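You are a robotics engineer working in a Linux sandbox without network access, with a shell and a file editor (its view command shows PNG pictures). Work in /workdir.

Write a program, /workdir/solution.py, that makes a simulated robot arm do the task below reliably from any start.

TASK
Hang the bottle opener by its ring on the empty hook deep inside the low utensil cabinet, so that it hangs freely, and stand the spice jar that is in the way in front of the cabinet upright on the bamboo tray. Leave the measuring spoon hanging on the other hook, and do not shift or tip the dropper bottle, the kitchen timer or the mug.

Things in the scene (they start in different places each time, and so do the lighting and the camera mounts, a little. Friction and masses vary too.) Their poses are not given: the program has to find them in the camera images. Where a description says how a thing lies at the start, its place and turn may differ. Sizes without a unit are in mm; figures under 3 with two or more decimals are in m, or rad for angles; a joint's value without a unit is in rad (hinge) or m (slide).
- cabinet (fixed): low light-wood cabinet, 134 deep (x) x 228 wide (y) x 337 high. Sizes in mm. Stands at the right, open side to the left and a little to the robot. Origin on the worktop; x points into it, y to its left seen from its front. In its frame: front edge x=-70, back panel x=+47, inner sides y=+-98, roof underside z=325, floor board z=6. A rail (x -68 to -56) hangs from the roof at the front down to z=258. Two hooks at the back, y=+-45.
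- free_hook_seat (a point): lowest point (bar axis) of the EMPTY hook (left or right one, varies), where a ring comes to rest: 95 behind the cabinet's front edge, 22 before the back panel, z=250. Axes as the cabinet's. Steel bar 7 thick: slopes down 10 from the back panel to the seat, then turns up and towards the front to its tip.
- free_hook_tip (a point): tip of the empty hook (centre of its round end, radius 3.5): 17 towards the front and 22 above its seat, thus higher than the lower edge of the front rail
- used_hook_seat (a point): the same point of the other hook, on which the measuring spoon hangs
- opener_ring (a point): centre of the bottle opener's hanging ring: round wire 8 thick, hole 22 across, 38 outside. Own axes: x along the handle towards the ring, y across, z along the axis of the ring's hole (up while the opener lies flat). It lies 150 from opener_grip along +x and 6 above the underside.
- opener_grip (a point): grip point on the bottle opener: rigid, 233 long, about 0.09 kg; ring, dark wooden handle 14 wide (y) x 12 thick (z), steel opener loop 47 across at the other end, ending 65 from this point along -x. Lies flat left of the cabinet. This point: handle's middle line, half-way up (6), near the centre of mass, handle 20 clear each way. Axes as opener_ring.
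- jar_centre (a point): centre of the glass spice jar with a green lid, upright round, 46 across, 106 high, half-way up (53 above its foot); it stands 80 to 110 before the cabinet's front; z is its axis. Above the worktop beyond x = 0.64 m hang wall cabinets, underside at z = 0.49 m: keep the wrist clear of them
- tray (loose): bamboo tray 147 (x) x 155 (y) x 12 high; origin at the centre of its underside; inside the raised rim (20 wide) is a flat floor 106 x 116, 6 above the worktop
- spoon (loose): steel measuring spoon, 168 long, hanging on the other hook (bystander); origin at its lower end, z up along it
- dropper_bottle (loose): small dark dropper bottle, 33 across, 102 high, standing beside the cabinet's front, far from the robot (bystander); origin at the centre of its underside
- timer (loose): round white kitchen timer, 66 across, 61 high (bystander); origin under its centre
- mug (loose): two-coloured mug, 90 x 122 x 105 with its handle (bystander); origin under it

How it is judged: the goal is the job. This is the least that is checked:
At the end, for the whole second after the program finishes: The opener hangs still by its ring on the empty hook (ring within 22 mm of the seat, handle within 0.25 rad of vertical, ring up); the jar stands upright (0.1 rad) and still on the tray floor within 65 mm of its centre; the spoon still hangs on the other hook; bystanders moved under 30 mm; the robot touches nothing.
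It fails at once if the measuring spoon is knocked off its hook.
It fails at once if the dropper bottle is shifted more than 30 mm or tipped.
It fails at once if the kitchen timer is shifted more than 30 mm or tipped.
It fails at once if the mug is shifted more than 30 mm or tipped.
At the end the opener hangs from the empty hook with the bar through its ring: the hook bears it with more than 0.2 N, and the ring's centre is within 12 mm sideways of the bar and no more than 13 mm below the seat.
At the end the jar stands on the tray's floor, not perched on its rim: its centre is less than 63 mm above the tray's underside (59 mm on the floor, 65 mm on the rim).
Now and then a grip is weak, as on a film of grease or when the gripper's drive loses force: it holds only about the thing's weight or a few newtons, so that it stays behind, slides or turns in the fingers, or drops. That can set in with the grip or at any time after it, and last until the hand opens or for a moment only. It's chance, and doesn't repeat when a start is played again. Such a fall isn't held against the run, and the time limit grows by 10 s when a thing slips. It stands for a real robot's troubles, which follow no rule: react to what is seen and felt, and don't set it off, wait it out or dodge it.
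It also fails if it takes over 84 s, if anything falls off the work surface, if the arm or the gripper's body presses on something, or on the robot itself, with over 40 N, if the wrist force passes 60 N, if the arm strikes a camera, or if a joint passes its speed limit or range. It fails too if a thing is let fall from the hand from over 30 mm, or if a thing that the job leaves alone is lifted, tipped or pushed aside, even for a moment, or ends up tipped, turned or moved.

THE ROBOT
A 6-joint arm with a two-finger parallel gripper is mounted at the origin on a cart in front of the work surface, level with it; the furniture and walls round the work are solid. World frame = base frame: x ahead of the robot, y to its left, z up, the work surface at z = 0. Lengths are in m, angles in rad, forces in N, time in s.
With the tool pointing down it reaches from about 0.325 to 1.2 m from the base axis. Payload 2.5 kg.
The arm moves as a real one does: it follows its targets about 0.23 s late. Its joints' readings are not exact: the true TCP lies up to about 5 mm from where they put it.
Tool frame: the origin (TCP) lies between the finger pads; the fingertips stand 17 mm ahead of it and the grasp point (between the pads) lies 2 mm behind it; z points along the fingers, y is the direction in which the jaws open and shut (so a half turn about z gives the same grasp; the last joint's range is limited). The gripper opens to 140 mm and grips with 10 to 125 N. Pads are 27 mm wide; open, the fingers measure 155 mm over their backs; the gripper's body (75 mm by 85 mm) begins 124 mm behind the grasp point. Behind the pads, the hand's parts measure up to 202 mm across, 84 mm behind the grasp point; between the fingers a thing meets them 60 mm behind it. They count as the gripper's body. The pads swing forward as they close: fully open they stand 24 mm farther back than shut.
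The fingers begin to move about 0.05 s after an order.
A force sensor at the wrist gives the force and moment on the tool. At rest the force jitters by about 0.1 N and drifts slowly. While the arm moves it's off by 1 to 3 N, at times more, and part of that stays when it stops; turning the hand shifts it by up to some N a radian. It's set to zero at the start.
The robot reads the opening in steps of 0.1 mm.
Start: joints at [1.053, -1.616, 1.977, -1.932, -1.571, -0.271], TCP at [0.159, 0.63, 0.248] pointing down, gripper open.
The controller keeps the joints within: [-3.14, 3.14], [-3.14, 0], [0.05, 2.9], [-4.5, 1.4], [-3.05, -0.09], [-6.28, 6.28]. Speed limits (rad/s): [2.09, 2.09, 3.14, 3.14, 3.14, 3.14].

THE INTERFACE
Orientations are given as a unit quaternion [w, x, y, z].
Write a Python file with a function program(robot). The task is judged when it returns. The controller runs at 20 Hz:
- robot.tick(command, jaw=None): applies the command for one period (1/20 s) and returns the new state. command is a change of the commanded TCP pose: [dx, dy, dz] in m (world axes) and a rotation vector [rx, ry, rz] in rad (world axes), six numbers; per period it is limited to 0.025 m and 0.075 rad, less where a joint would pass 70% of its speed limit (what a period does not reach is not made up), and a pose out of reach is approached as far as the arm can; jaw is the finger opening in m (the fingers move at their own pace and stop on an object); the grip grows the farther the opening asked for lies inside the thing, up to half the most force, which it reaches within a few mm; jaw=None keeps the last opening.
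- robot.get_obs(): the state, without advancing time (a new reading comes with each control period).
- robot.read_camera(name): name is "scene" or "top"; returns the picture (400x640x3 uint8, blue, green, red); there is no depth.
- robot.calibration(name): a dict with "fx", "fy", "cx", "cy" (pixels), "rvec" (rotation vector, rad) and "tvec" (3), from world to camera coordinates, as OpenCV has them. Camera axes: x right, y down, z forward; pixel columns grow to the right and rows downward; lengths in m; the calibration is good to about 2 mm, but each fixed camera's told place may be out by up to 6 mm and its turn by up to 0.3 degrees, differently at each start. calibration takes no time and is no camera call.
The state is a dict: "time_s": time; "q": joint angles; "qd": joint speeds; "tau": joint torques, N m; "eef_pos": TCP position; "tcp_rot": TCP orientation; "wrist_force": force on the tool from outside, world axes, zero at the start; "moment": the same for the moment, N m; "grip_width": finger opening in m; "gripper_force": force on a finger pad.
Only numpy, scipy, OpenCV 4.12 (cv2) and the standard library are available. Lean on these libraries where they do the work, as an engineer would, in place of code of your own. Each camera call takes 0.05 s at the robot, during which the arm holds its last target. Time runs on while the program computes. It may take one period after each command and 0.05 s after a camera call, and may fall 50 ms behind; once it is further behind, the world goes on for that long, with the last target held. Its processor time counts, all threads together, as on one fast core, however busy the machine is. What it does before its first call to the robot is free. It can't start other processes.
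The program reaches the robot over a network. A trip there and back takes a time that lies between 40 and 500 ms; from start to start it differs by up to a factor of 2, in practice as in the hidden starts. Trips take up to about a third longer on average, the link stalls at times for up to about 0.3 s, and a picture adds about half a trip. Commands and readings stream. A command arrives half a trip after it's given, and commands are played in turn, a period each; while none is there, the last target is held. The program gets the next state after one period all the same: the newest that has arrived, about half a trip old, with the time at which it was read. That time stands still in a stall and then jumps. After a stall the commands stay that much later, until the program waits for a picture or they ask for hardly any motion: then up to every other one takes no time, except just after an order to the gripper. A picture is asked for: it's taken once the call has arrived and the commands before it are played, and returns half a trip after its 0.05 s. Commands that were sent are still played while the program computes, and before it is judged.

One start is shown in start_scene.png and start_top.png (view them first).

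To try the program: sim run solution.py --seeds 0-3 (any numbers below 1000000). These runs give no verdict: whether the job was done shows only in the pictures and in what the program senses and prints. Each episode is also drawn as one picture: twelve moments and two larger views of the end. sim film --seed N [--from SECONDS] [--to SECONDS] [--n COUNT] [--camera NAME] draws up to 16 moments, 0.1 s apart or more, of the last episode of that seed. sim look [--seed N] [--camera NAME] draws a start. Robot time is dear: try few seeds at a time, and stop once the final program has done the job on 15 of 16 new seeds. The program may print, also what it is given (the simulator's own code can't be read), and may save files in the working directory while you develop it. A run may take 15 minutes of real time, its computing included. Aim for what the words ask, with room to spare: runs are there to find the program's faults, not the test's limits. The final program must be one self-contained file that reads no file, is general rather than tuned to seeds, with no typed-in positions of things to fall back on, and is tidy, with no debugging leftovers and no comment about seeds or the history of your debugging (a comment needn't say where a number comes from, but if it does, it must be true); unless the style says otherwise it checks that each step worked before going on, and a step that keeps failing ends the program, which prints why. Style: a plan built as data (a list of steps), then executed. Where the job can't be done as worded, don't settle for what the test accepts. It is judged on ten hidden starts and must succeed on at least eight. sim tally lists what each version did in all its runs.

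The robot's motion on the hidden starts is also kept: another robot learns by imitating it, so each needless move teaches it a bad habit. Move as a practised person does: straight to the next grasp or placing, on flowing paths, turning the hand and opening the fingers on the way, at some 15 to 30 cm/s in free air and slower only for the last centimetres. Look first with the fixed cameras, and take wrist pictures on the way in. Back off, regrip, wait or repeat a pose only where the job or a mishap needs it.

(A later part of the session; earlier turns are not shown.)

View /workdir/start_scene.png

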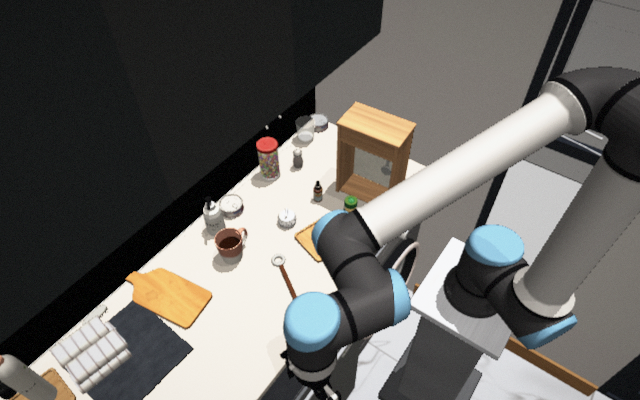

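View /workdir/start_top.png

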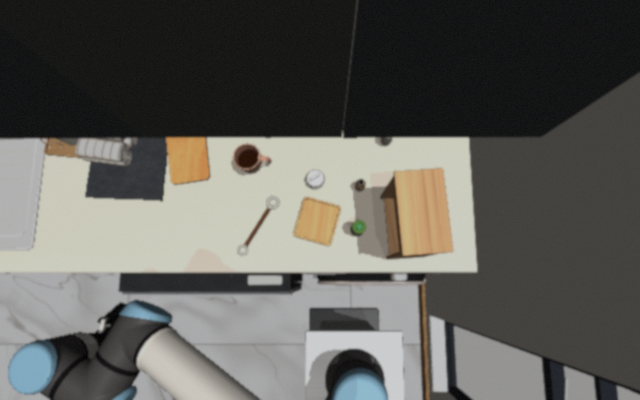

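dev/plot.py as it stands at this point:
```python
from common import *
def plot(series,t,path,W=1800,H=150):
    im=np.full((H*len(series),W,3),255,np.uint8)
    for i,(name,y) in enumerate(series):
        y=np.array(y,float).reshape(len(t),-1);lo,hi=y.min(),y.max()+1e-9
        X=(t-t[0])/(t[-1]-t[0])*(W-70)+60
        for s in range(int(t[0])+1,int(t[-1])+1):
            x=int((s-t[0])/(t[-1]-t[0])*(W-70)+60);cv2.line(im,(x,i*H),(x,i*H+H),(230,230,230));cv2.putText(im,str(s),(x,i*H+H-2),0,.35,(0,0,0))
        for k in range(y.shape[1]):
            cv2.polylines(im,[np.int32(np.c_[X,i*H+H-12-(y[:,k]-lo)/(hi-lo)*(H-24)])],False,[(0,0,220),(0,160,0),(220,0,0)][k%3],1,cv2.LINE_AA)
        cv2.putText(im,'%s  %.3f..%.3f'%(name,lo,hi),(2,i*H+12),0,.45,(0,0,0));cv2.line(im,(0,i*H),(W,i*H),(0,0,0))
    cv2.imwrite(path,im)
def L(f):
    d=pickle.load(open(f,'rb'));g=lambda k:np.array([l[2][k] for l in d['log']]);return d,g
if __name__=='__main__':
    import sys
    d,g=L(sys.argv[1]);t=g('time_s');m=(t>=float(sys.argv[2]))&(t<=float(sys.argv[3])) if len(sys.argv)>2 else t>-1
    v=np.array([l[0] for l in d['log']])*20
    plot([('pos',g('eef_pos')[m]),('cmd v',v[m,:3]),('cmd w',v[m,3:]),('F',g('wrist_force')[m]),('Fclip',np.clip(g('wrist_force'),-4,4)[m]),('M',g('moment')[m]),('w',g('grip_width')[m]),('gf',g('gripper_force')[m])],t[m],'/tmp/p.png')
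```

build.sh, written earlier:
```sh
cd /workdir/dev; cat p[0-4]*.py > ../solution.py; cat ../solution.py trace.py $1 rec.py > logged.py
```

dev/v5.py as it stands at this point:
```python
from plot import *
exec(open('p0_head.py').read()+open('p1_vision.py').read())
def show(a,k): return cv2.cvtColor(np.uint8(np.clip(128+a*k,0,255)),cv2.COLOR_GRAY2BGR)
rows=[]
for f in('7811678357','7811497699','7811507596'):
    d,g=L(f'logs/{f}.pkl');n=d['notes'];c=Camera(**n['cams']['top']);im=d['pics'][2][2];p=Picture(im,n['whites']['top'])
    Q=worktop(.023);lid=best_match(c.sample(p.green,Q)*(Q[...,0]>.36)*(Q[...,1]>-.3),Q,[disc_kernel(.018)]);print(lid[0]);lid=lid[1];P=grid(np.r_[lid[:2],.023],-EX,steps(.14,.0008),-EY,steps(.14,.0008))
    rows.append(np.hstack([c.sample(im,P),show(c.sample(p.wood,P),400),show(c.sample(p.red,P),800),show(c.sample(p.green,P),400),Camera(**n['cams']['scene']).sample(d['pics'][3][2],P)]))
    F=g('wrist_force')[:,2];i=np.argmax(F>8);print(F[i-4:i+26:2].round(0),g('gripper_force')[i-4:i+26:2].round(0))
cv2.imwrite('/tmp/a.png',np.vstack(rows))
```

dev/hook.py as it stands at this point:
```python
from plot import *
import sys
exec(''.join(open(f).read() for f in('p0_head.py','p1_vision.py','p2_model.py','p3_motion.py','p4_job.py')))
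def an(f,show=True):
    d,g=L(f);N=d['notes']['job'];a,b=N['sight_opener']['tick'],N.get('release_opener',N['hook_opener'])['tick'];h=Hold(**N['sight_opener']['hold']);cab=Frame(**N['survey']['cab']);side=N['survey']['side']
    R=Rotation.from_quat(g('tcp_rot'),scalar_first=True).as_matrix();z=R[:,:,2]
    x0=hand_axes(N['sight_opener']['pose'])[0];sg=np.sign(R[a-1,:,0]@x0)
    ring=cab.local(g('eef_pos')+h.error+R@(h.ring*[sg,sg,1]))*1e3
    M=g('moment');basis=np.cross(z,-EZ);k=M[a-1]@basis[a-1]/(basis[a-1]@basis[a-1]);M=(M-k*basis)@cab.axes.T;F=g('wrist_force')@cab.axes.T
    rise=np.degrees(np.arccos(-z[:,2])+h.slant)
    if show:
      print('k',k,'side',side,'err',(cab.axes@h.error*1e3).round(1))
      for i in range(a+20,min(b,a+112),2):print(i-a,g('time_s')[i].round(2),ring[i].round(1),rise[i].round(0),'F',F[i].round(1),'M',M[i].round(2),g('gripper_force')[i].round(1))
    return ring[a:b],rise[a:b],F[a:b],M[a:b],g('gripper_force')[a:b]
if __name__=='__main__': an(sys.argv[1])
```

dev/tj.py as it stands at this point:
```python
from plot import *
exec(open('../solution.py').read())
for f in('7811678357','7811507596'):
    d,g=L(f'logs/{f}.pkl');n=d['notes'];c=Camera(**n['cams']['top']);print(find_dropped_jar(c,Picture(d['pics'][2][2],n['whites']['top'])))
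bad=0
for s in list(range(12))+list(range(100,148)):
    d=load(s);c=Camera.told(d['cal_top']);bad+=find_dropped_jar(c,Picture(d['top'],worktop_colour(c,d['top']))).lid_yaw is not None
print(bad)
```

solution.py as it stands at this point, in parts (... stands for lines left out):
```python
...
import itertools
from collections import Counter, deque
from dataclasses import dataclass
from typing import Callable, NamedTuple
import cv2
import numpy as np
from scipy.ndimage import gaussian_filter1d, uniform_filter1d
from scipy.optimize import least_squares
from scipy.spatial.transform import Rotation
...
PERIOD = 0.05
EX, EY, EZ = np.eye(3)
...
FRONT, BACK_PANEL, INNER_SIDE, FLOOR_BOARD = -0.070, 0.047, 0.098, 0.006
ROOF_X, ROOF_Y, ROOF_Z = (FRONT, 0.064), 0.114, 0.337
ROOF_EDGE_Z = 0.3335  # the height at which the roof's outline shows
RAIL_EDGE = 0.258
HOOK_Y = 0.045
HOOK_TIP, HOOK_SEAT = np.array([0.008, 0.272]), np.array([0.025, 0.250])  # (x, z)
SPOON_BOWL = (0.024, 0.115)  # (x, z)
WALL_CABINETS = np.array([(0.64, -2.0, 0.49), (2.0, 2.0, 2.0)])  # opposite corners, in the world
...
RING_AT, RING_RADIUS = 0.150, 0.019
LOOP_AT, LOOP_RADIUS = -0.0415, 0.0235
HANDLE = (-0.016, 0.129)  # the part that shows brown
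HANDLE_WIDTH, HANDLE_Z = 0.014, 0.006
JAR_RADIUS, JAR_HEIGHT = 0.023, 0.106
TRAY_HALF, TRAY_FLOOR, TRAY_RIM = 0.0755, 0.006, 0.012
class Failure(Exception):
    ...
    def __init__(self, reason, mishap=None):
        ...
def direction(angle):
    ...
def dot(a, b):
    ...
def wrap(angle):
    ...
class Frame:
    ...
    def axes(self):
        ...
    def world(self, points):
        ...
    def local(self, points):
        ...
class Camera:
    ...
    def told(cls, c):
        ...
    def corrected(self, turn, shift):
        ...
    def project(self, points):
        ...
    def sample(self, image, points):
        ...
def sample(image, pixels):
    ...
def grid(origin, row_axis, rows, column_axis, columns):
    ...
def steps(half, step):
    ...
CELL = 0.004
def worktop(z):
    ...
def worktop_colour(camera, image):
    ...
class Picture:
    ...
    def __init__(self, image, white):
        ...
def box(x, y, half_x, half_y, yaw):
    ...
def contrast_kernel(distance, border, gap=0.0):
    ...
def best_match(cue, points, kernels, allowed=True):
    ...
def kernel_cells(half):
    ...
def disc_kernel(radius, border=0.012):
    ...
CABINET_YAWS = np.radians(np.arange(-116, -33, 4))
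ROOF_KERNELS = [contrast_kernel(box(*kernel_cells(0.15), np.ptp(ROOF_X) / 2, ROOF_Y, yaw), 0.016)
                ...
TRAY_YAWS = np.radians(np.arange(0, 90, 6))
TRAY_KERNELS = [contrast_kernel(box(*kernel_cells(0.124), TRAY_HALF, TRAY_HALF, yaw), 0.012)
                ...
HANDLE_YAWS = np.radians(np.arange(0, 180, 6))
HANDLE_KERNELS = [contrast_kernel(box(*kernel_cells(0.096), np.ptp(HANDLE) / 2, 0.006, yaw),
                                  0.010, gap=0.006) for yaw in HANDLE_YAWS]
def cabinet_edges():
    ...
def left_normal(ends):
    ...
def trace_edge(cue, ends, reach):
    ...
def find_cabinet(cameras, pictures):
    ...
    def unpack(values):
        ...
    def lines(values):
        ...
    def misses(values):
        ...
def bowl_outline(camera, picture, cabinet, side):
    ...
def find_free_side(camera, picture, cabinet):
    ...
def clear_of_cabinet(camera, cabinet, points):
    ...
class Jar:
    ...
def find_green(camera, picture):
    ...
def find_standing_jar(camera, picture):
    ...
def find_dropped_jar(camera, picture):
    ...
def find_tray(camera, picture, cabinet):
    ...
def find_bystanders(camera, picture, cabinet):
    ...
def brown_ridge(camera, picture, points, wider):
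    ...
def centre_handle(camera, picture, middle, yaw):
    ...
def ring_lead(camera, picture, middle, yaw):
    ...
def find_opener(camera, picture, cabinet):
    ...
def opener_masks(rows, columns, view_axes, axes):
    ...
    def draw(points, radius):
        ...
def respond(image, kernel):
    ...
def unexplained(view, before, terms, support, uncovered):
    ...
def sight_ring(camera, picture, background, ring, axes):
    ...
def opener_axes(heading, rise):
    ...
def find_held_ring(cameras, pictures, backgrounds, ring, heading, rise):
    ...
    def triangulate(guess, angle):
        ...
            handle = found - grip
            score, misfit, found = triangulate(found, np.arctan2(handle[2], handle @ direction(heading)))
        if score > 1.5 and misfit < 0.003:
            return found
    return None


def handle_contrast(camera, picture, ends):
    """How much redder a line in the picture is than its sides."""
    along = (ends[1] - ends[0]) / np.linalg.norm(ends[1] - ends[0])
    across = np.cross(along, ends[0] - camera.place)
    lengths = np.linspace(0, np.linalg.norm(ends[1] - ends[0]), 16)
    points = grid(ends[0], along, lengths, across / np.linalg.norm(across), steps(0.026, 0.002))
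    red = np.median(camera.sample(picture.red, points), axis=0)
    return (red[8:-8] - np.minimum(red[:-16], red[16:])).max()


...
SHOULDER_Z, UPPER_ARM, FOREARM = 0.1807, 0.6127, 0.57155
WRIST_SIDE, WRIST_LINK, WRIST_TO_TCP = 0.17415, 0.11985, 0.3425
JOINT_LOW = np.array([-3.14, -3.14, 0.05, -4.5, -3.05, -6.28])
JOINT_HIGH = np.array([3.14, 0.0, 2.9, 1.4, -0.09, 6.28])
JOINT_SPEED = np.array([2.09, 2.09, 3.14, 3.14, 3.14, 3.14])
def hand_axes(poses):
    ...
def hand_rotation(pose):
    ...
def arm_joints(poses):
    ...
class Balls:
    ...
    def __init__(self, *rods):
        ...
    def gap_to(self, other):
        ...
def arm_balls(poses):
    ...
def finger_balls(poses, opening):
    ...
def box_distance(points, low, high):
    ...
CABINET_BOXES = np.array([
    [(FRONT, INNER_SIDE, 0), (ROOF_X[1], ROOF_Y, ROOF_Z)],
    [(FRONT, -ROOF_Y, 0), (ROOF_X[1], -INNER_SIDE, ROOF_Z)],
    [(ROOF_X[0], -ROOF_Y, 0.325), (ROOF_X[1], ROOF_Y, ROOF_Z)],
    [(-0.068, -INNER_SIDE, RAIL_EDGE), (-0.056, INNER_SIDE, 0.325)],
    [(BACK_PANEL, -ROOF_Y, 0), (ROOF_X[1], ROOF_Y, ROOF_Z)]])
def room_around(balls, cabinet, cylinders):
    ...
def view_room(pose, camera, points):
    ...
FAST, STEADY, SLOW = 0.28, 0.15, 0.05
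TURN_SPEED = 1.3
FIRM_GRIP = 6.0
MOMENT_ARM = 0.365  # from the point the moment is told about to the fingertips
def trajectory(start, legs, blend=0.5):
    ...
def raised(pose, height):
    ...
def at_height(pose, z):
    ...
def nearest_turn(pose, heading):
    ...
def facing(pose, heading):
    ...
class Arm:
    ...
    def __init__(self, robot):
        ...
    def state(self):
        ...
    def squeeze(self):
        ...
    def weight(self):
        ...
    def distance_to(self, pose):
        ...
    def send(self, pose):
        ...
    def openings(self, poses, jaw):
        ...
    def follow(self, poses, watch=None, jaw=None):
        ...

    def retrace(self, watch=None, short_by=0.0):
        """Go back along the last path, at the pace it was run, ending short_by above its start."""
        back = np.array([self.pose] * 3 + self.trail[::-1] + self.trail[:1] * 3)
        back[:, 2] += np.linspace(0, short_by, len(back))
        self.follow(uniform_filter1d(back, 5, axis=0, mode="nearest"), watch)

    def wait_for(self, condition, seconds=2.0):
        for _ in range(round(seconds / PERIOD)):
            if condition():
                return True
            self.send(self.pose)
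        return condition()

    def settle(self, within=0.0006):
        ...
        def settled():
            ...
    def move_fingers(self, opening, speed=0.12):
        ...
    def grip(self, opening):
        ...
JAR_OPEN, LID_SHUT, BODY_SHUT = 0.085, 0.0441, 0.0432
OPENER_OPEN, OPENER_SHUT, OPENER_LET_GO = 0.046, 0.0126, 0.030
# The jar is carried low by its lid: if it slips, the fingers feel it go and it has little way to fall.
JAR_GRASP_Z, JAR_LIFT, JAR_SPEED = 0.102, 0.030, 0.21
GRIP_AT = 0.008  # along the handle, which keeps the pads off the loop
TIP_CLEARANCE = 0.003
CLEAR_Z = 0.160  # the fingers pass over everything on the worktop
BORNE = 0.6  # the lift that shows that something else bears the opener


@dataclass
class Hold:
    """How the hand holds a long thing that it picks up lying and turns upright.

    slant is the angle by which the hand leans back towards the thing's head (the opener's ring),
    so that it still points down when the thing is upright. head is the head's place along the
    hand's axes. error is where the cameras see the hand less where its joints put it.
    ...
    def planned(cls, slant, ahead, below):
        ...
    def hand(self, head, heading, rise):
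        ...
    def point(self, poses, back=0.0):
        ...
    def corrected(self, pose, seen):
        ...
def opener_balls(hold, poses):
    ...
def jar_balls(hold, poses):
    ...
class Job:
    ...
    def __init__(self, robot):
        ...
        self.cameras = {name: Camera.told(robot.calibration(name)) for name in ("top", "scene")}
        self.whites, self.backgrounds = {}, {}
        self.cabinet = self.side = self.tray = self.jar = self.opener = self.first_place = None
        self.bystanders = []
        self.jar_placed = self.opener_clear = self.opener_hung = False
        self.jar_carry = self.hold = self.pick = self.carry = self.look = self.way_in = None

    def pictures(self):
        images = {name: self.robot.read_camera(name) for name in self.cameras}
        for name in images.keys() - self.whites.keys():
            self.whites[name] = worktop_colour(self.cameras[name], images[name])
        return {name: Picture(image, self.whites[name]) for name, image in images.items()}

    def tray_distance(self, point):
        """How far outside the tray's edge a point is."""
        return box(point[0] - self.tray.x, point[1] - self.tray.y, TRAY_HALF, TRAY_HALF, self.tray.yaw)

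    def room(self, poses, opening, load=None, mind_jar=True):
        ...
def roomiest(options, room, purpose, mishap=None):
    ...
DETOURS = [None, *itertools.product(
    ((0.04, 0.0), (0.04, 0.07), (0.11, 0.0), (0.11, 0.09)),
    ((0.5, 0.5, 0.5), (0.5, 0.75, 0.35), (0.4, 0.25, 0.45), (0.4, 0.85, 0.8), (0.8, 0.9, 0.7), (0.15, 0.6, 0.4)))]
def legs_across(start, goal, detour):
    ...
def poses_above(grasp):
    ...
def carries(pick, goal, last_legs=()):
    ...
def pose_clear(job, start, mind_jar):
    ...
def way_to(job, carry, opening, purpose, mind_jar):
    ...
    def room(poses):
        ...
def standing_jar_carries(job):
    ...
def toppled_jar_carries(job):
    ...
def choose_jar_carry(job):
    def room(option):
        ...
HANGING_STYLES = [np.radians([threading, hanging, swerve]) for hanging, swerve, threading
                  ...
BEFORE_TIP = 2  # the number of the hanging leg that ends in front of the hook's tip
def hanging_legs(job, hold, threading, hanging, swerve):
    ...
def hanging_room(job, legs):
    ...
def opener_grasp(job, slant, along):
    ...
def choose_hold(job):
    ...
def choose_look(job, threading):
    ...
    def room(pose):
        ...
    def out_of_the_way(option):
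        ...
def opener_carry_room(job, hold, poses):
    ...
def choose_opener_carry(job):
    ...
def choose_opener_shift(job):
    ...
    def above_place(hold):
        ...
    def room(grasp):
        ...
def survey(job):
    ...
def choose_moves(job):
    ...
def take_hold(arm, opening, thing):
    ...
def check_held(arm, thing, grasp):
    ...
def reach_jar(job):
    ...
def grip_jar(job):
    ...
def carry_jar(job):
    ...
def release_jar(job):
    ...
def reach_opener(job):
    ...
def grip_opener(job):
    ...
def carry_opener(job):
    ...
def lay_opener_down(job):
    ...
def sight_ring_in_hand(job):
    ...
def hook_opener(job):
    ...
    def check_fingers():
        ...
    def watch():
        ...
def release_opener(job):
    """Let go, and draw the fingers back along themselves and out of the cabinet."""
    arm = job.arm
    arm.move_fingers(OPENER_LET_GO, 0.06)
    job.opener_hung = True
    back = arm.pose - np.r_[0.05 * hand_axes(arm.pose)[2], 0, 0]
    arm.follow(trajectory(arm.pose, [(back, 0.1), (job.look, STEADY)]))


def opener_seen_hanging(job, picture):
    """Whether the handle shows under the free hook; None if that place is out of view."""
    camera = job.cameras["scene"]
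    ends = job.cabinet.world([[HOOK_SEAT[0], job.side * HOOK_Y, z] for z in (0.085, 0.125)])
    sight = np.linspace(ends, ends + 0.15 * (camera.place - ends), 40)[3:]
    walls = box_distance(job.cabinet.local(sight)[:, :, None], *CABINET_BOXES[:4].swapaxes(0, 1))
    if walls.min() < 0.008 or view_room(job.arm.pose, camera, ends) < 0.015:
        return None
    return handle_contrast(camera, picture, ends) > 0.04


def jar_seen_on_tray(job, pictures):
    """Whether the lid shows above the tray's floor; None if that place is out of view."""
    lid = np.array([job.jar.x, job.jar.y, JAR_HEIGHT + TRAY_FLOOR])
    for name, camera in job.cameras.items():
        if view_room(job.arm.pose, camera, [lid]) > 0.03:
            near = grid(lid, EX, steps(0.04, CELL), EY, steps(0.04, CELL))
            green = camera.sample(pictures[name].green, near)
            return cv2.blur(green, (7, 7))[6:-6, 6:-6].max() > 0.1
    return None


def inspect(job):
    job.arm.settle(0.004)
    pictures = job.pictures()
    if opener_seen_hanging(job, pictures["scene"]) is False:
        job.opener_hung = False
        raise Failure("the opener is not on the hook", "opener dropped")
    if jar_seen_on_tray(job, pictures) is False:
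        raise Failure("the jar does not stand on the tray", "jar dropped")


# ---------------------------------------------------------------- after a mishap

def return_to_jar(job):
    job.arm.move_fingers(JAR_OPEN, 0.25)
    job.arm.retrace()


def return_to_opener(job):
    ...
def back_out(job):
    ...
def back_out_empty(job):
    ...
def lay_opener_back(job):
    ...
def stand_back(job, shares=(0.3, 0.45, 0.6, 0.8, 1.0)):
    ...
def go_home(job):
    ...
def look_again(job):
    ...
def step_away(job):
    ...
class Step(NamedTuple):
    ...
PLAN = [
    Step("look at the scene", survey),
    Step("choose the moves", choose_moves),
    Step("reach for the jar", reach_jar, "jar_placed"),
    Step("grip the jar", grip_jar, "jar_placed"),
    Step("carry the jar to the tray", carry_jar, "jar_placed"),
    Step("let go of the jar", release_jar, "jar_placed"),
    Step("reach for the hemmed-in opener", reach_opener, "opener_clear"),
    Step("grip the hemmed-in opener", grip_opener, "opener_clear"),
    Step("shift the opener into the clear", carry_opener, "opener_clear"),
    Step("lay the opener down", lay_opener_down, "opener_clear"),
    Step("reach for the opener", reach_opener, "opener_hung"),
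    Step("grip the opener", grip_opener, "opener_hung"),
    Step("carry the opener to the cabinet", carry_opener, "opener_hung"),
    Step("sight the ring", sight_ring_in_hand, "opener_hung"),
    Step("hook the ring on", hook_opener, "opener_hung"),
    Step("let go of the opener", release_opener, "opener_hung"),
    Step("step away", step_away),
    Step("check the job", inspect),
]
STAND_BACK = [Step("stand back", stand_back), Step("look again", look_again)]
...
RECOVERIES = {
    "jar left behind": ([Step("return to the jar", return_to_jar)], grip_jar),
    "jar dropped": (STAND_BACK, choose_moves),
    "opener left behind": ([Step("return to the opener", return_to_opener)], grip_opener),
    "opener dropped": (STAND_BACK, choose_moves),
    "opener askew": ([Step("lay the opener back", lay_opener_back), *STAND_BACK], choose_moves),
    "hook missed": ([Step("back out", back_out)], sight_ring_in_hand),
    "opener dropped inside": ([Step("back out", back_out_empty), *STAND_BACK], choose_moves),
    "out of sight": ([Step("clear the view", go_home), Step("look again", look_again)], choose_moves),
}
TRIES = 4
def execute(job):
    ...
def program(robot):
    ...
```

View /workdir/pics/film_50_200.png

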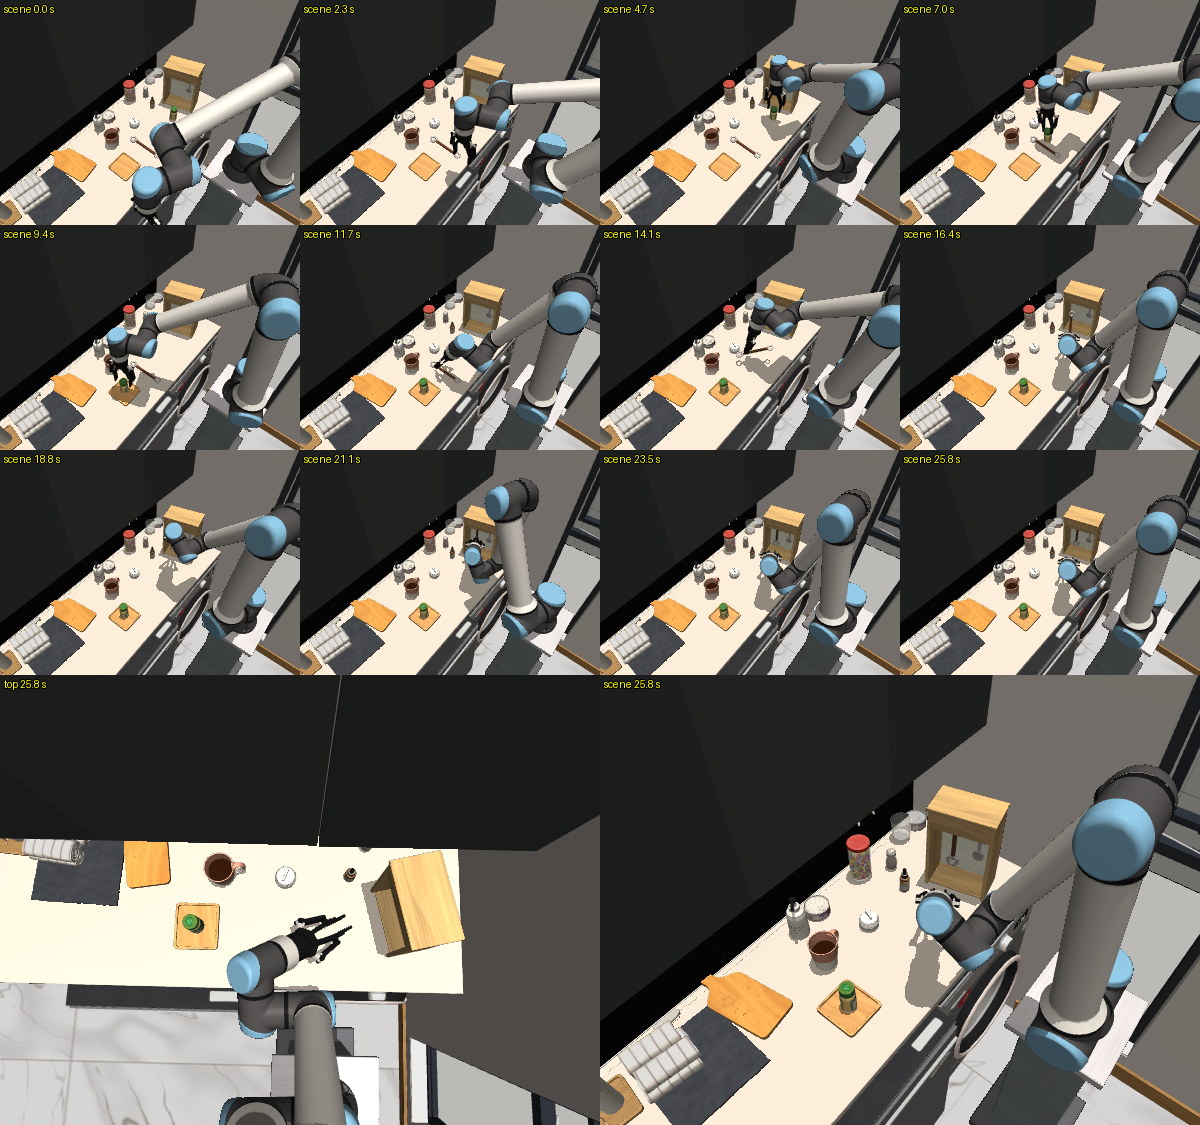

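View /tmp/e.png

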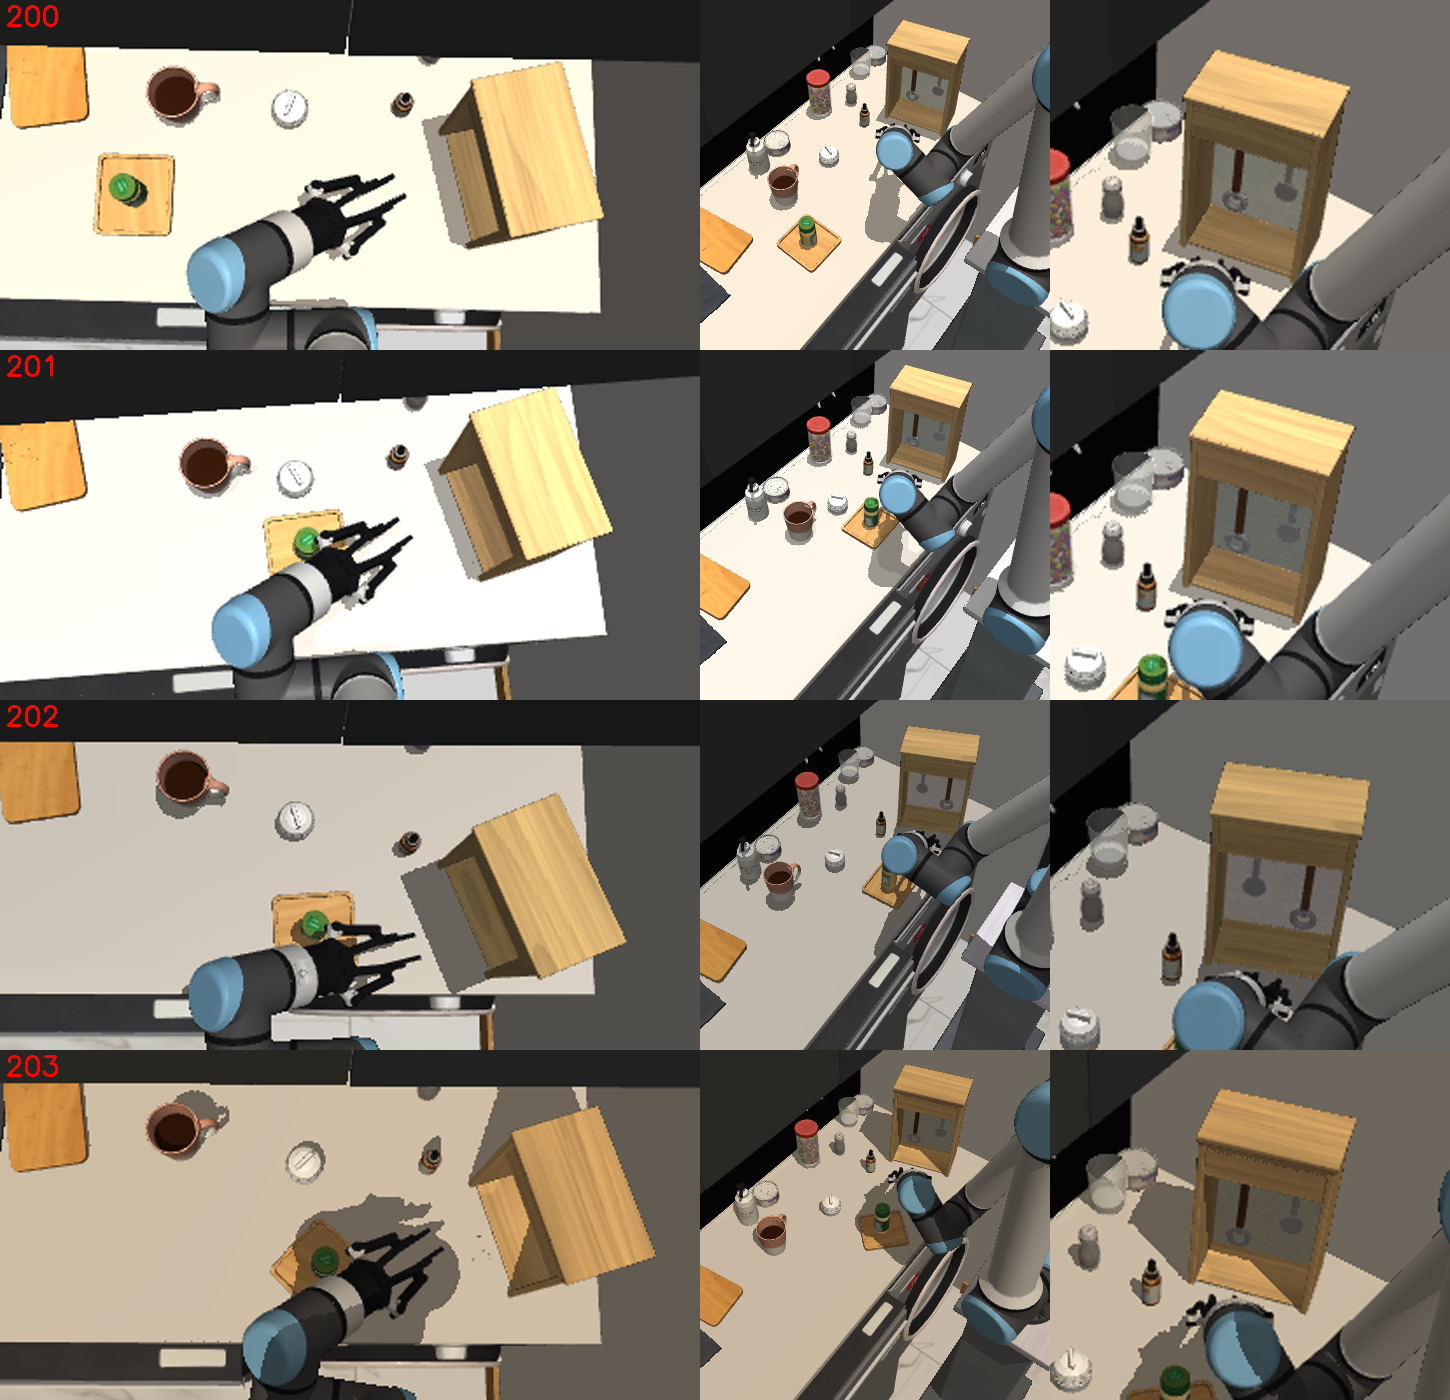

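```bash
cd /workdir; sim film --seed 203 --from 21.2 --to 24.2 --n 16 --camera scene; python3 -c "
import cv2,glob,os
f=max(glob.glob('pics/*203*.png'),key=os.path.getmtime);print(f,cv2.imread(f).shape)"
```

```text
picture: /workdir/pics/part_1_203.png
pics/part_1_203.png (900, 1200, 3)
```

```bash
cd /workdir; python3 -c "
import cv2,numpy as np
im=cv2.imread('pics/part_1_203.png');T=[im[r*225:(r+1)*225,c*300:(c+1)*300][55:115,155:215] for r in range(4) for c in range(4)]
print([int((abs(t.astype(int)-T[-1])[20:48,15:30].max(2)>20).sum()) for t in T])
T=[cv2.resize(t,None,fx=5,fy=5,interpolation=cv2.INTER_CUBIC) for t in T]
cv2.imwrite('/tmp/a.png',np.vstack([np.hstack(T[i:i+4]) for i in range(0,16,4)]))"
```

View /tmp/a.png

```text
[213, 200, 165, 131, 91, 48, 11, 3, 0, 0, 0, 0, 0, 1, 0, 0]
```

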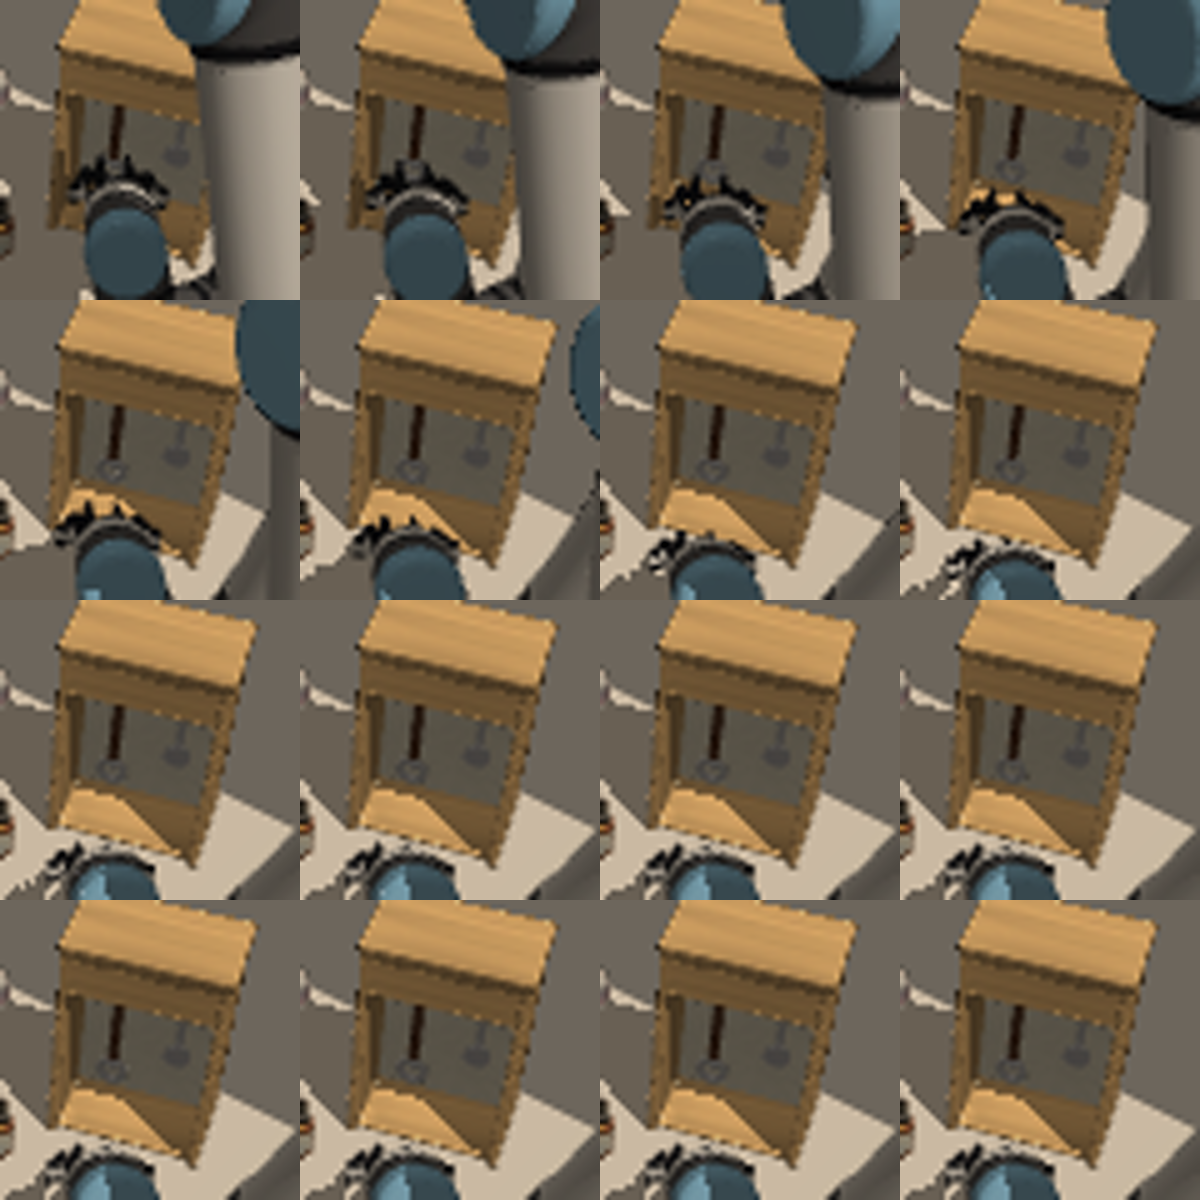

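```bash
cd /workdir; cat > dev/sway.py <<'E'
import sys,subprocess,re,cv2,numpy as np
out=[]
for a in sys.argv[1:]:
    s,end=a.split(':');end=float(end)
    f=re.search(r'picture: (\S+)',subprocess.run(f'sim film --seed {s} --from {end-1.55:.2f} --to {end-.05:.2f} --n 16 --camera scene',shell=True,capture_output=True,text=True).stdout)[1]
    im=cv2.imread(f);T=np.float32([im[r*225:(r+1)*225,c*300:(c+1)*300][55:115,155:215] for r in range(4) for c in range(4)])
    m=T[4:].mean(0);g=T.mean(3);gm=m.mean(2)
    brown=((m[...,2]>1.6*m[...,1])&(m[...,2]>1.9*m[...,0])&(m[...,1]<60)).astype(np.uint8);brown[:,:12]=0
    n,lab,st,_=cv2.connectedComponentsWithStats(brown);k=1+np.argmax(st[1:,3]) if n>1 else 0
    ys,xs=np.nonzero(lab==k);y1=ys.max();x1=int(xs[ys>y1-2].mean());R=np.s_[y1-5:y1+6,x1-4:x1+5]
    gy,gx=np.gradient(cv2.GaussianBlur(gm,(0,0),.7));A=np.c_[gx[R].ravel(),gy[R].ravel()]
    d=np.array([np.linalg.lstsq(A,(gm-cv2.GaussianBlur(x,(0,0),.7)-gm+cv2.GaussianBlur(gm,(0,0),.7))[R].ravel(),rcond=None)[0] for x in g])
    print(s,'dx',(d[:,0]*7).round(1));print('    dy',(d[:,1]*7).round(1))
    v=m.copy();v[R]*=1.3;out.append(np.vstack([cv2.resize(np.uint8(v.clip(0,255)),None,fx=5,fy=5,interpolation=0),cv2.resize(np.uint8((T[4:].std(0)*25).clip(0,255)),None,fx=5,fy=5,interpolation=0)]))
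cv2.imwrite('/tmp/a.png',np.hstack(out))
E
python3 dev/sway.py 200:25.76 201:22.89 202:23.79 203:24.32
```

View /tmp/a.png

```text
200 dx [-0.2  0.   0.6  0.6  0.4  0.  -0.2 -0.1 -0.2 -0.1  0.   0.   0.   0.
  0.   0. ]
    dy [ 0.  -0.  -0.3 -0.3  0.1  0.   0.2  0.   0.1 -0.3 -0.2 -0.  -0.  -0.
 -0.  -0. ]
201 dx [ 0. -0. -0. -0. -0. -0.  0.  0.  0.  0.  0.  0.  0.  0.  0.  0.]
    dy [ 0.1 -0.   0.1  0.1 -0.  -0.   0.   0.   0.   0.   0.   0.   0.   0.
  0.   0. ]
202 dx [-1.2 -0.9 -0.5  0.   0.9  0.8  0.1 -0.4 -0.7 -1.  -0.7 -0.1  0.2  0.6
  0.2  0.1]
    dy [-1.5 -1.2 -0.9  1.3  1.5  0.3  0.8 -1.  -1.1 -1.6 -1.1  0.1  0.9  0.7
  0.7 -0.3]
203 dx [-0.   0.2  0.8  0.8  0.2  0.1 -0.5 -0.5 -0.1  0.1  0.4  0.6  0.2 -0.
 -0.3 -0.3]
    dy [ 0.4  0.4  0.7  0.7 -0.1 -0.  -0.7 -0.7  0.1 -0.1  0.5  0.5 -0.1  0.4
  0.3  0.2]
```

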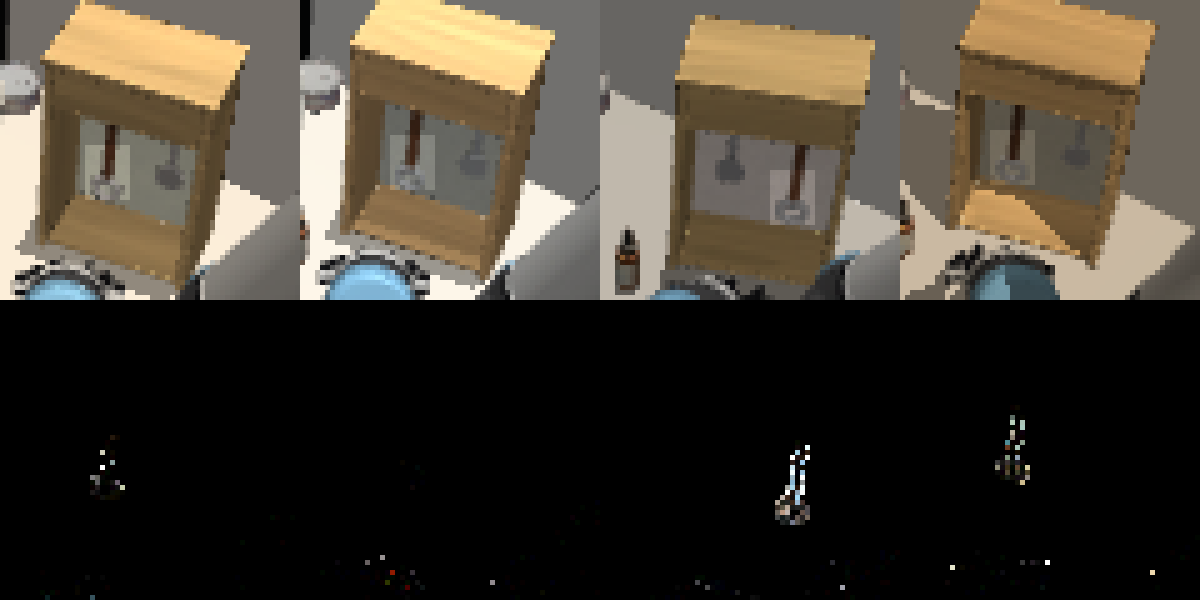

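```bash
cd /workdir/dev; python3 - <<'E'
s=open('p1_vision.py').read()
old=s[s.index('def handle_contrast'):]
new='''def strip_along(camera, ends, half_width):
    """Points 2 mm apart along a line and to both sides of it, as a camera sees it."""
    length = np.linalg.norm(ends[1] - ends[0])
    along = (ends[1] - ends[0]) / length
    across = np.cross(along, ends[0] - camera.place)
    return grid(ends[0], along, np.arange(0, length, 0.002), across / np.linalg.norm(across),
                steps(half_width, 0.002))


def handle_contrast(camera, picture, ends):
    """How much redder a line in the picture is than its sides."""
    red = np.median(camera.sample(picture.red, strip_along(camera, ends, 0.026)), axis=0)
    return (red[8:-8] - np.minimum(red[:-16], red[16:])).max()


def movement(camera, pictures, ends):
    """The farthest that a thing along a line has moved between any two of some pictures."""
    views = [cv2.GaussianBlur(camera.sample(picture.light, strip_along(camera, ends, 0.020)), (0, 0), 2)
             for picture in pictures]
    slopes = np.stack(np.gradient(np.mean(views, axis=0), 0.002), axis=-1).reshape(-1, 2)
    return max(np.linalg.norm(np.linalg.lstsq(slopes, (a - b).ravel(), rcond=None)[0])
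               for a, b in itertools.combinations(views, 2))


'''
s=s.replace(old,new);open('p1_vision.py','w').write(s)
s=open('p4_job.py').read()
def rp(old,new):
    global s
    assert s.count(old)==1,old
    s=s.replace(old,new)
rp('''    def pictures(self):
        images = {name: self.robot.read_camera(name) for name in self.cameras}
        for name in images.keys() - self.whites.keys():
            self.whites[name] = worktop_colour(self.cameras[name], images[name])
        return {name: Picture(image, self.whites[name]) for name, image in images.items()}
''','''    def picture(self, name):
        image = self.robot.read_camera(name)
        if name not in self.whites:
            self.whites[name] = worktop_colour(self.cameras[name], image)
        return Picture(image, self.whites[name])

    def pictures(self):
        return {name: self.picture(name) for name in self.cameras}
''')
rp('''    """Let go, and draw the fingers back along themselves and out of the cabinet."""
    arm = job.arm
    arm.move_fingers(OPENER_LET_GO, 0.06)
''','''    """Let go gently, so that it hardly swings, and draw the fingers back and out of the cabinet."""
    arm = job.arm
    arm.move_fingers(HANDLE_WIDTH + 0.004, 0.015)
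    arm.move_fingers(OPENER_LET_GO)
''')
rp('''def opener_seen_hanging(job, picture):''','''def below_free_hook(job, *heights):
    return job.cabinet.world([[HOOK_SEAT[0], job.side * HOOK_Y, z] for z in heights])


def opener_seen_hanging(job, picture):''')
rp('''    camera = job.cameras["scene"]
    ends = job.cabinet.world([[HOOK_SEAT[0], job.side * HOOK_Y, z] for z in (0.085, 0.125)])
''','''    camera, ends = job.cameras["scene"], below_free_hook(job, 0.085, 0.125)
''')
old=s[s.index('def inspect(job)'):s.index('# ---------------------------------------------------------------- after a mishap')]
new='''def wait_for_swing(job, picture):
    """Watch the handle's lower end, at uneven intervals, until it hangs still."""
    recent, end = deque([picture], maxlen=3), job.arm.state["time_s"] + 20
    for pause in itertools.cycle((0.05, 0.2)):
        job.arm.pause(pause)
        recent.append(job.picture("scene"))
        if len(recent) == 3 and movement(job.cameras["scene"], recent, below_free_hook(job, 0.06, 0.11)) < STILL:
            return
        if job.arm.state["time_s"] > end:
            raise Failure("the opener keeps swinging")


def inspect(job):
    job.arm.settle(0.004)
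    pictures = job.pictures()
    hanging = opener_seen_hanging(job, pictures["scene"])
    if hanging is False:
        job.opener_hung = False
        raise Failure("the opener is not on the hook", "opener dropped")
    if jar_seen_on_tray(job, pictures) is False:
        raise Failure("the jar does not stand on the tray", "jar dropped")
    if hanging:
        wait_for_swing(job, pictures["scene"])
    else:
        job.arm.pause(UNSEEN_SWING_TIME)


'''
rp(old,new)
rp("    return handle_contrast(camera, picture, ends) > 0.04","    return bool(handle_contrast(camera, picture, ends) > 0.04)")
rp("            return cv2.blur(green, (7, 7))[6:-6, 6:-6].max() > 0.1","            return bool(cv2.blur(green, (7, 7))[6:-6, 6:-6].max() > 0.1)")
rp('''bears the opener
''','''bears the opener
STILL = 0.0015  # the most that the hanging opener's end may move between pictures
UNSEEN_SWING_TIME = 2.5  # left for the swing to die down when no camera sees the opener
''')
open('p4_job.py','w').write(s)
s=open('p3_motion.py').read()
rp('''    def wait_for(self''','''    def pause(self, seconds):
        for _ in range(round(seconds / PERIOD)):
            self.send(self.pose)

    def wait_for(self''')
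open('p3_motion.py','w').write(s)
E
sh build.sh; grep -n "is False" ../solution.py; python3 - <<'E'
from plot import *
import glob
exec(open('../solution.py').read())
fs=sorted(glob.glob('logs/*.pkl'),key=lambda f:__import__('os').path.getmtime(f))
for f in fs:
    d,g=L(f);S=d['notes'].get('steps')
    if not S or S[-1]['name']!='inspect': continue
    s=S[-1];cab=Frame(**s['cab']);cams={n:Camera(**c) for n,c in s['cams'].items()};P={p[0]:p[2] for p in d['pics']}
    class J: pass
    j=J();j.cameras=cams;j.cabinet=cab;j.side=s['side'];j.arm=J();j.arm.pose=s['pose'];j.jar=Jar(**s['jar']);pics={n:Picture(P[n],s['whites'][n]) for n in P}
    first=[p[2] for p in d['pics'] if p[0]=='scene'][0]
    a=P['scene'];w=s['whites']['scene'];sh=lambda dx,dy:Picture(cv2.warpAffine(a,np.float32([[1,0,dx],[0,1,dy]]),(640,400)),w)
    e=below_free_hook(j,.06,.11)
    print(f,s['side'],opener_seen_hanging(j,pics['scene']),'%.2f'%handle_contrast(cams['scene'],pics['scene'],below_free_hook(j,.085,.125)),'empty %.2f'%handle_contrast(cams['scene'],Picture(first,w),below_free_hook(j,.085,.125)),jar_seen_on_tray(j,pics),'noise %.2f'%(a[20:60,20:200].astype(float)-first[20:60,20:200]).std(),[round(movement(cams['scene'],[sh(0,0),sh(*v)],e)*1e3,1) for v in((.5,0),(0,.5),(3,0),(0,3))],'hang %.0f'%np.degrees(s['way'][-1][0][4]+s['hold']['slant']))
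E
```

```text
1317:    if hanging is False:
1320:    if jar_seen_on_tray(job, pictures) is False:
1384:    if not job.jar_placed or jar_seen_on_tray(job, pictures) is False:
logs/8035737479.pkl 1 True 0.10 empty 0.00 None noise 4.07 [np.float32(2.0), np.float32(2.6), np.float32(16.9), np.float32(18.9)] hang 84
logs/8035433963.pkl -1 True 0.10 empty 0.00 True noise 3.26 [np.float32(2.0), np.float32(2.6), np.float32(16.6), np.float32(21.1)] hang 89
logs/8035521907.pkl -1 True 0.18 empty 0.01 True noise 3.47 [np.float32(2.0), np.float32(2.7), np.float32(14.7), np.float32(18.5)] hang 84
logs/8035427146.pkl 1 True 0.17 empty 0.00 True noise 3.29 [np.float32(2.0), np.float32(2.7), np.float32(16.9), np.float32(20.8)] hang 89
logs/8292499102.pkl 1 True 0.19 empty 0.00 True noise 3.04 [np.float32(2.2), np.float32(2.7), np.float32(17.1), np.float32(18.6)] hang 89
logs/8293451065.pkl -1 None 0.19 empty 0.07 True noise 3.40 [np.float32(2.0), np.float32(2.8), np.float32(15.3), np.float32(18.0)] hang 89
logs/8293176821.pkl 1 True 0.17 empty 0.00 True noise 2.91 [np.float32(2.0), np.float32(2.8), np.float32(17.0), np.float32(20.1)] hang 89
logs/8303540418.pkl 1 True 0.19 empty 0.00 True noise 3.31 [np.float32(2.0), np.float32(2.7), np.float32(17.2), np.float32(19.9)] hang 89
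logs/8353641976.pkl -1 True 0.15 empty 0.00 True noise 3.30 [np.float32(2.0), np.float32(2.7), np.float32(16.3), np.float32(19.6)] hang 89
logs/8361377770.pkl -1 True 0.18 empty 0.00 True noise 3.72 [np.float32(2.1), np.float32(2.6), np.float32(16.0), np.float32(20.4)] hang 89
logs/8670861696.pkl -1 True 0.07 empty 0.01 None noise 4.05 [np.float32(2.1), np.float32(2.7), np.float32(17.2), np.float32(18.6)] hang 89
logs/8845481432.pkl 1 True 0.07 empty 0.00 True noise 3.69 [np.float32(2.1), np.float32(2.7), np.float32(17.7), np.float32(20.6)] hang 89
logs/8975003726.pkl 1 True 0.09 empty 0.01 True noise 3.72 [np.float32(2.1), np.float32(2.6), np.float32(17.3), np.float32(20.2)] hang 89
logs/9473730656.pkl -1 True 0.15 empty 0.00 None noise 3.45 [np.float32(2.1), np.float32(2.6), np.float32(16.8), np.float32(20.6)] hang 89
logs/9689507507.pkl -1 None 0.09 empty 0.08 True noise 4.00 [np.float32(2.1), np.float32(3.4), np.float32(12.1), np.float32(17.2)] hang 89
logs/9802031321.pkl 1 True 0.19 empty 0.00 None noise 3.28 [np.float32(2.0), np.float32(2.7), np.float32(15.9), np.float32(20.2)] hang 89
logs/9962016402.pkl -1 True 0.15 empty 0.01 True noise 3.82 [np.float32(2.0), np.float32(2.8), np.float32(16.2), np.float32(17.0)] hang 89
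logs/133812595.pkl 1 True 0.11 empty 0.00 True noise 3.39 [np.float32(2.1), np.float32(2.7), np.float32(17.3), np.float32(17.6)] hang 89
logs/282821894.pkl -1 True 0.17 empty 0.01 True noise 3.83 [np.float32(2.0), np.float32(2.7), np.float32(16.8), np.float32(18.4)] hang 89
logs/432325719.pkl 1 True 0.17 empty 0.00 True noise 3.75 [np.float32(2.0), np.float32(2.6), np.float32(17.3), np.float32(21.1)] hang 89
```

```bash
cd /workdir/dev; python3 - <<'E'
s=open('p4_job.py').read()
old=s[s.index('def jar_seen_on_tray'):s.index('def wait_for_swing')]
new='''def jar_seen_on_tray(job, pictures):
    """Whether the lid shows above the tray's floor; None if that place is out of view."""
    lid = np.array([job.jar.x, job.jar.y, JAR_HEIGHT + TRAY_FLOOR])
    near = grid(lid, EX, steps(0.04, CELL), EY, steps(0.04, CELL))
    greens = [cv2.blur(camera.sample(pictures[name].green, near), (7, 7))[6:-6, 6:-6].max()
              for name, camera in job.cameras.items() if view_room(job.arm.pose, camera, [lid]) > 0.03]
    return bool(max(greens) > 0.1) if greens else None


'''
s=s.replace(old,new);open('p4_job.py','w').write(s)
E
sh build.sh; python3 - <<'E'
from plot import *
import glob
exec(open('../solution.py').read())
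fs=sorted(glob.glob('logs/*.pkl'),key=lambda f:__import__('os').path.getmtime(f));rng=np.random.default_rng(0)
for f in fs:
    d,g=L(f);S=d['notes'].get('steps')
    if not S or S[-1]['name']!='inspect': continue
    s=S[-1];cab=Frame(**s['cab']);cams={n:Camera(**c) for n,c in s['cams'].items()};P={p[0]:p[2] for p in d['pics']}
    class J: pass
    j=J();j.cameras=cams;j.cabinet=cab;j.side=s['side'];j.arm=J();j.arm.pose=s['pose'];j.jar=Jar(**s['jar']);pics={n:Picture(P[n],s['whites'][n]) for n in P}
    first=[p[2] for p in d['pics'] if p[0]=='scene'][0];a=P['scene'];w=s['whites']['scene'];e=below_free_hook(j,.06,.11)
    pts=strip_along(cams['scene'],cab.world([[.025,-s['side']*.045,z] for z in(.09,.14)]),.02);px=np.int32(cams['scene'].project(pts)).reshape(-1,2)
    df=(a.astype(float)-first)[px[:,1],px[:,0]];sig=df.std()/1.414
    mv=[movement(cams['scene'],[Picture(a+rng.normal(0,sig,a.shape).astype('f'),w) for _ in range(3)],e)*1e3 for _ in range(8)]
    lid=np.array([j.jar.x,j.jar.y,.112]);near=grid(lid,EX,steps(.04,CELL),EY,steps(.04,CELL))
    print('sig %.1f mean %.1f floor %.2f max %.2f'%(sig,df.mean(),np.mean(mv),max(mv)),[(n,round(view_room(s['pose'],c,[lid]),3),round(float(cv2.blur(c.sample(pics[n].green,near),(7,7))[6:-6,6:-6].max()),2)) for n,c in cams.items()])
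E
```

```text
sig 29.9 mean 55.3 floor 2.01 max 3.37 [('top', np.float64(0.002), 0.29), ('scene', np.float64(-0.015), 0.23)]
sig 1.9 mean -1.4 floor 0.17 max 0.36 [('top', np.float64(0.127), 0.39), ('scene', np.float64(0.275), 0.31)]
sig 2.0 mean 1.6 floor 0.06 max 0.09 [('top', np.float64(0.007), 0.39), ('scene', np.float64(0.139), 0.47)]
sig 1.7 mean 0.5 floor 0.08 max 0.13 [('top', np.float64(0.182), 0.41), ('scene', np.float64(0.28), 0.47)]
sig 2.0 mean 0.3 floor 0.06 max 0.13 [('top', np.float64(0.071), 0.41), ('scene', np.float64(0.116), 0.49)]
sig 1.9 mean -0.7 floor 0.07 max 0.19 [('top', np.float64(0.118), 0.4), ('scene', np.float64(0.268), 0.46)]
sig 2.0 mean 0.6 floor 0.12 max 0.22 [('top', np.float64(0.221), 0.41), ('scene', np.float64(0.333), 0.46)]
sig 2.4 mean 0.5 floor 0.16 max 0.33 [('top', np.float64(0.076), 0.41), ('scene', np.float64(0.111), 0.47)]
sig 1.7 mean 0.3 floor 0.09 max 0.15 [('top', np.float64(0.096), 0.4), ('scene', np.float64(0.051), 0.46)]
sig 2.1 mean 0.0 floor 0.14 max 0.22 [('top', np.float64(0.166), 0.3), ('scene', np.float64(0.244), 0.49)]
sig 2.7 mean -1.9 floor 0.20 max 0.36 [('top', np.float64(-0.021), 0.0), ('scene', np.float64(0.02), 0.34)]
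sig 2.6 mean 0.4 floor 0.15 max 0.27 [('top', np.float64(0.267), 0.32), ('scene', np.float64(0.416), 0.38)]
sig 2.4 mean -2.8 floor 0.21 max 0.34 [('top', np.float64(0.207), 0.35), ('scene', np.float64(0.312), 0.34)]
sig 1.9 mean -0.3 floor 0.22 max 0.36 [('top', np.float64(-0.036), 0.0), ('scene', np.float64(-0.01), 0.3)]
sig 2.3 mean -2.7 floor 1.08 max 1.72 [('top', np.float64(0.082), 0.41), ('scene', np.float64(0.26), 0.39)]
sig 2.2 mean -0.2 floor 0.11 max 0.19 [('top', np.float64(-0.03), 0.0), ('scene', np.float64(0.002), 0.48)]
sig 2.1 mean -0.7 floor 0.13 max 0.25 [('top', np.float64(0.102), 0.35), ('scene', np.float64(0.06), 0.49)]
sig 2.1 mean -0.3 floor 0.20 max 0.30 [('top', np.float64(0.094), 0.41), ('scene', np.float64(0.228), 0.27)]
sig 3.1 mean -0.8 floor 0.20 max 0.29 [('top', np.float64(0.102), 0.35), ('scene', np.float64(0.06), 0.49)]
sig 2.6 mean -0.2 floor 0.19 max 0.27 [('top', np.float64(0.183), 0.41), ('scene', np.float64(0.311), 0.47)]
```

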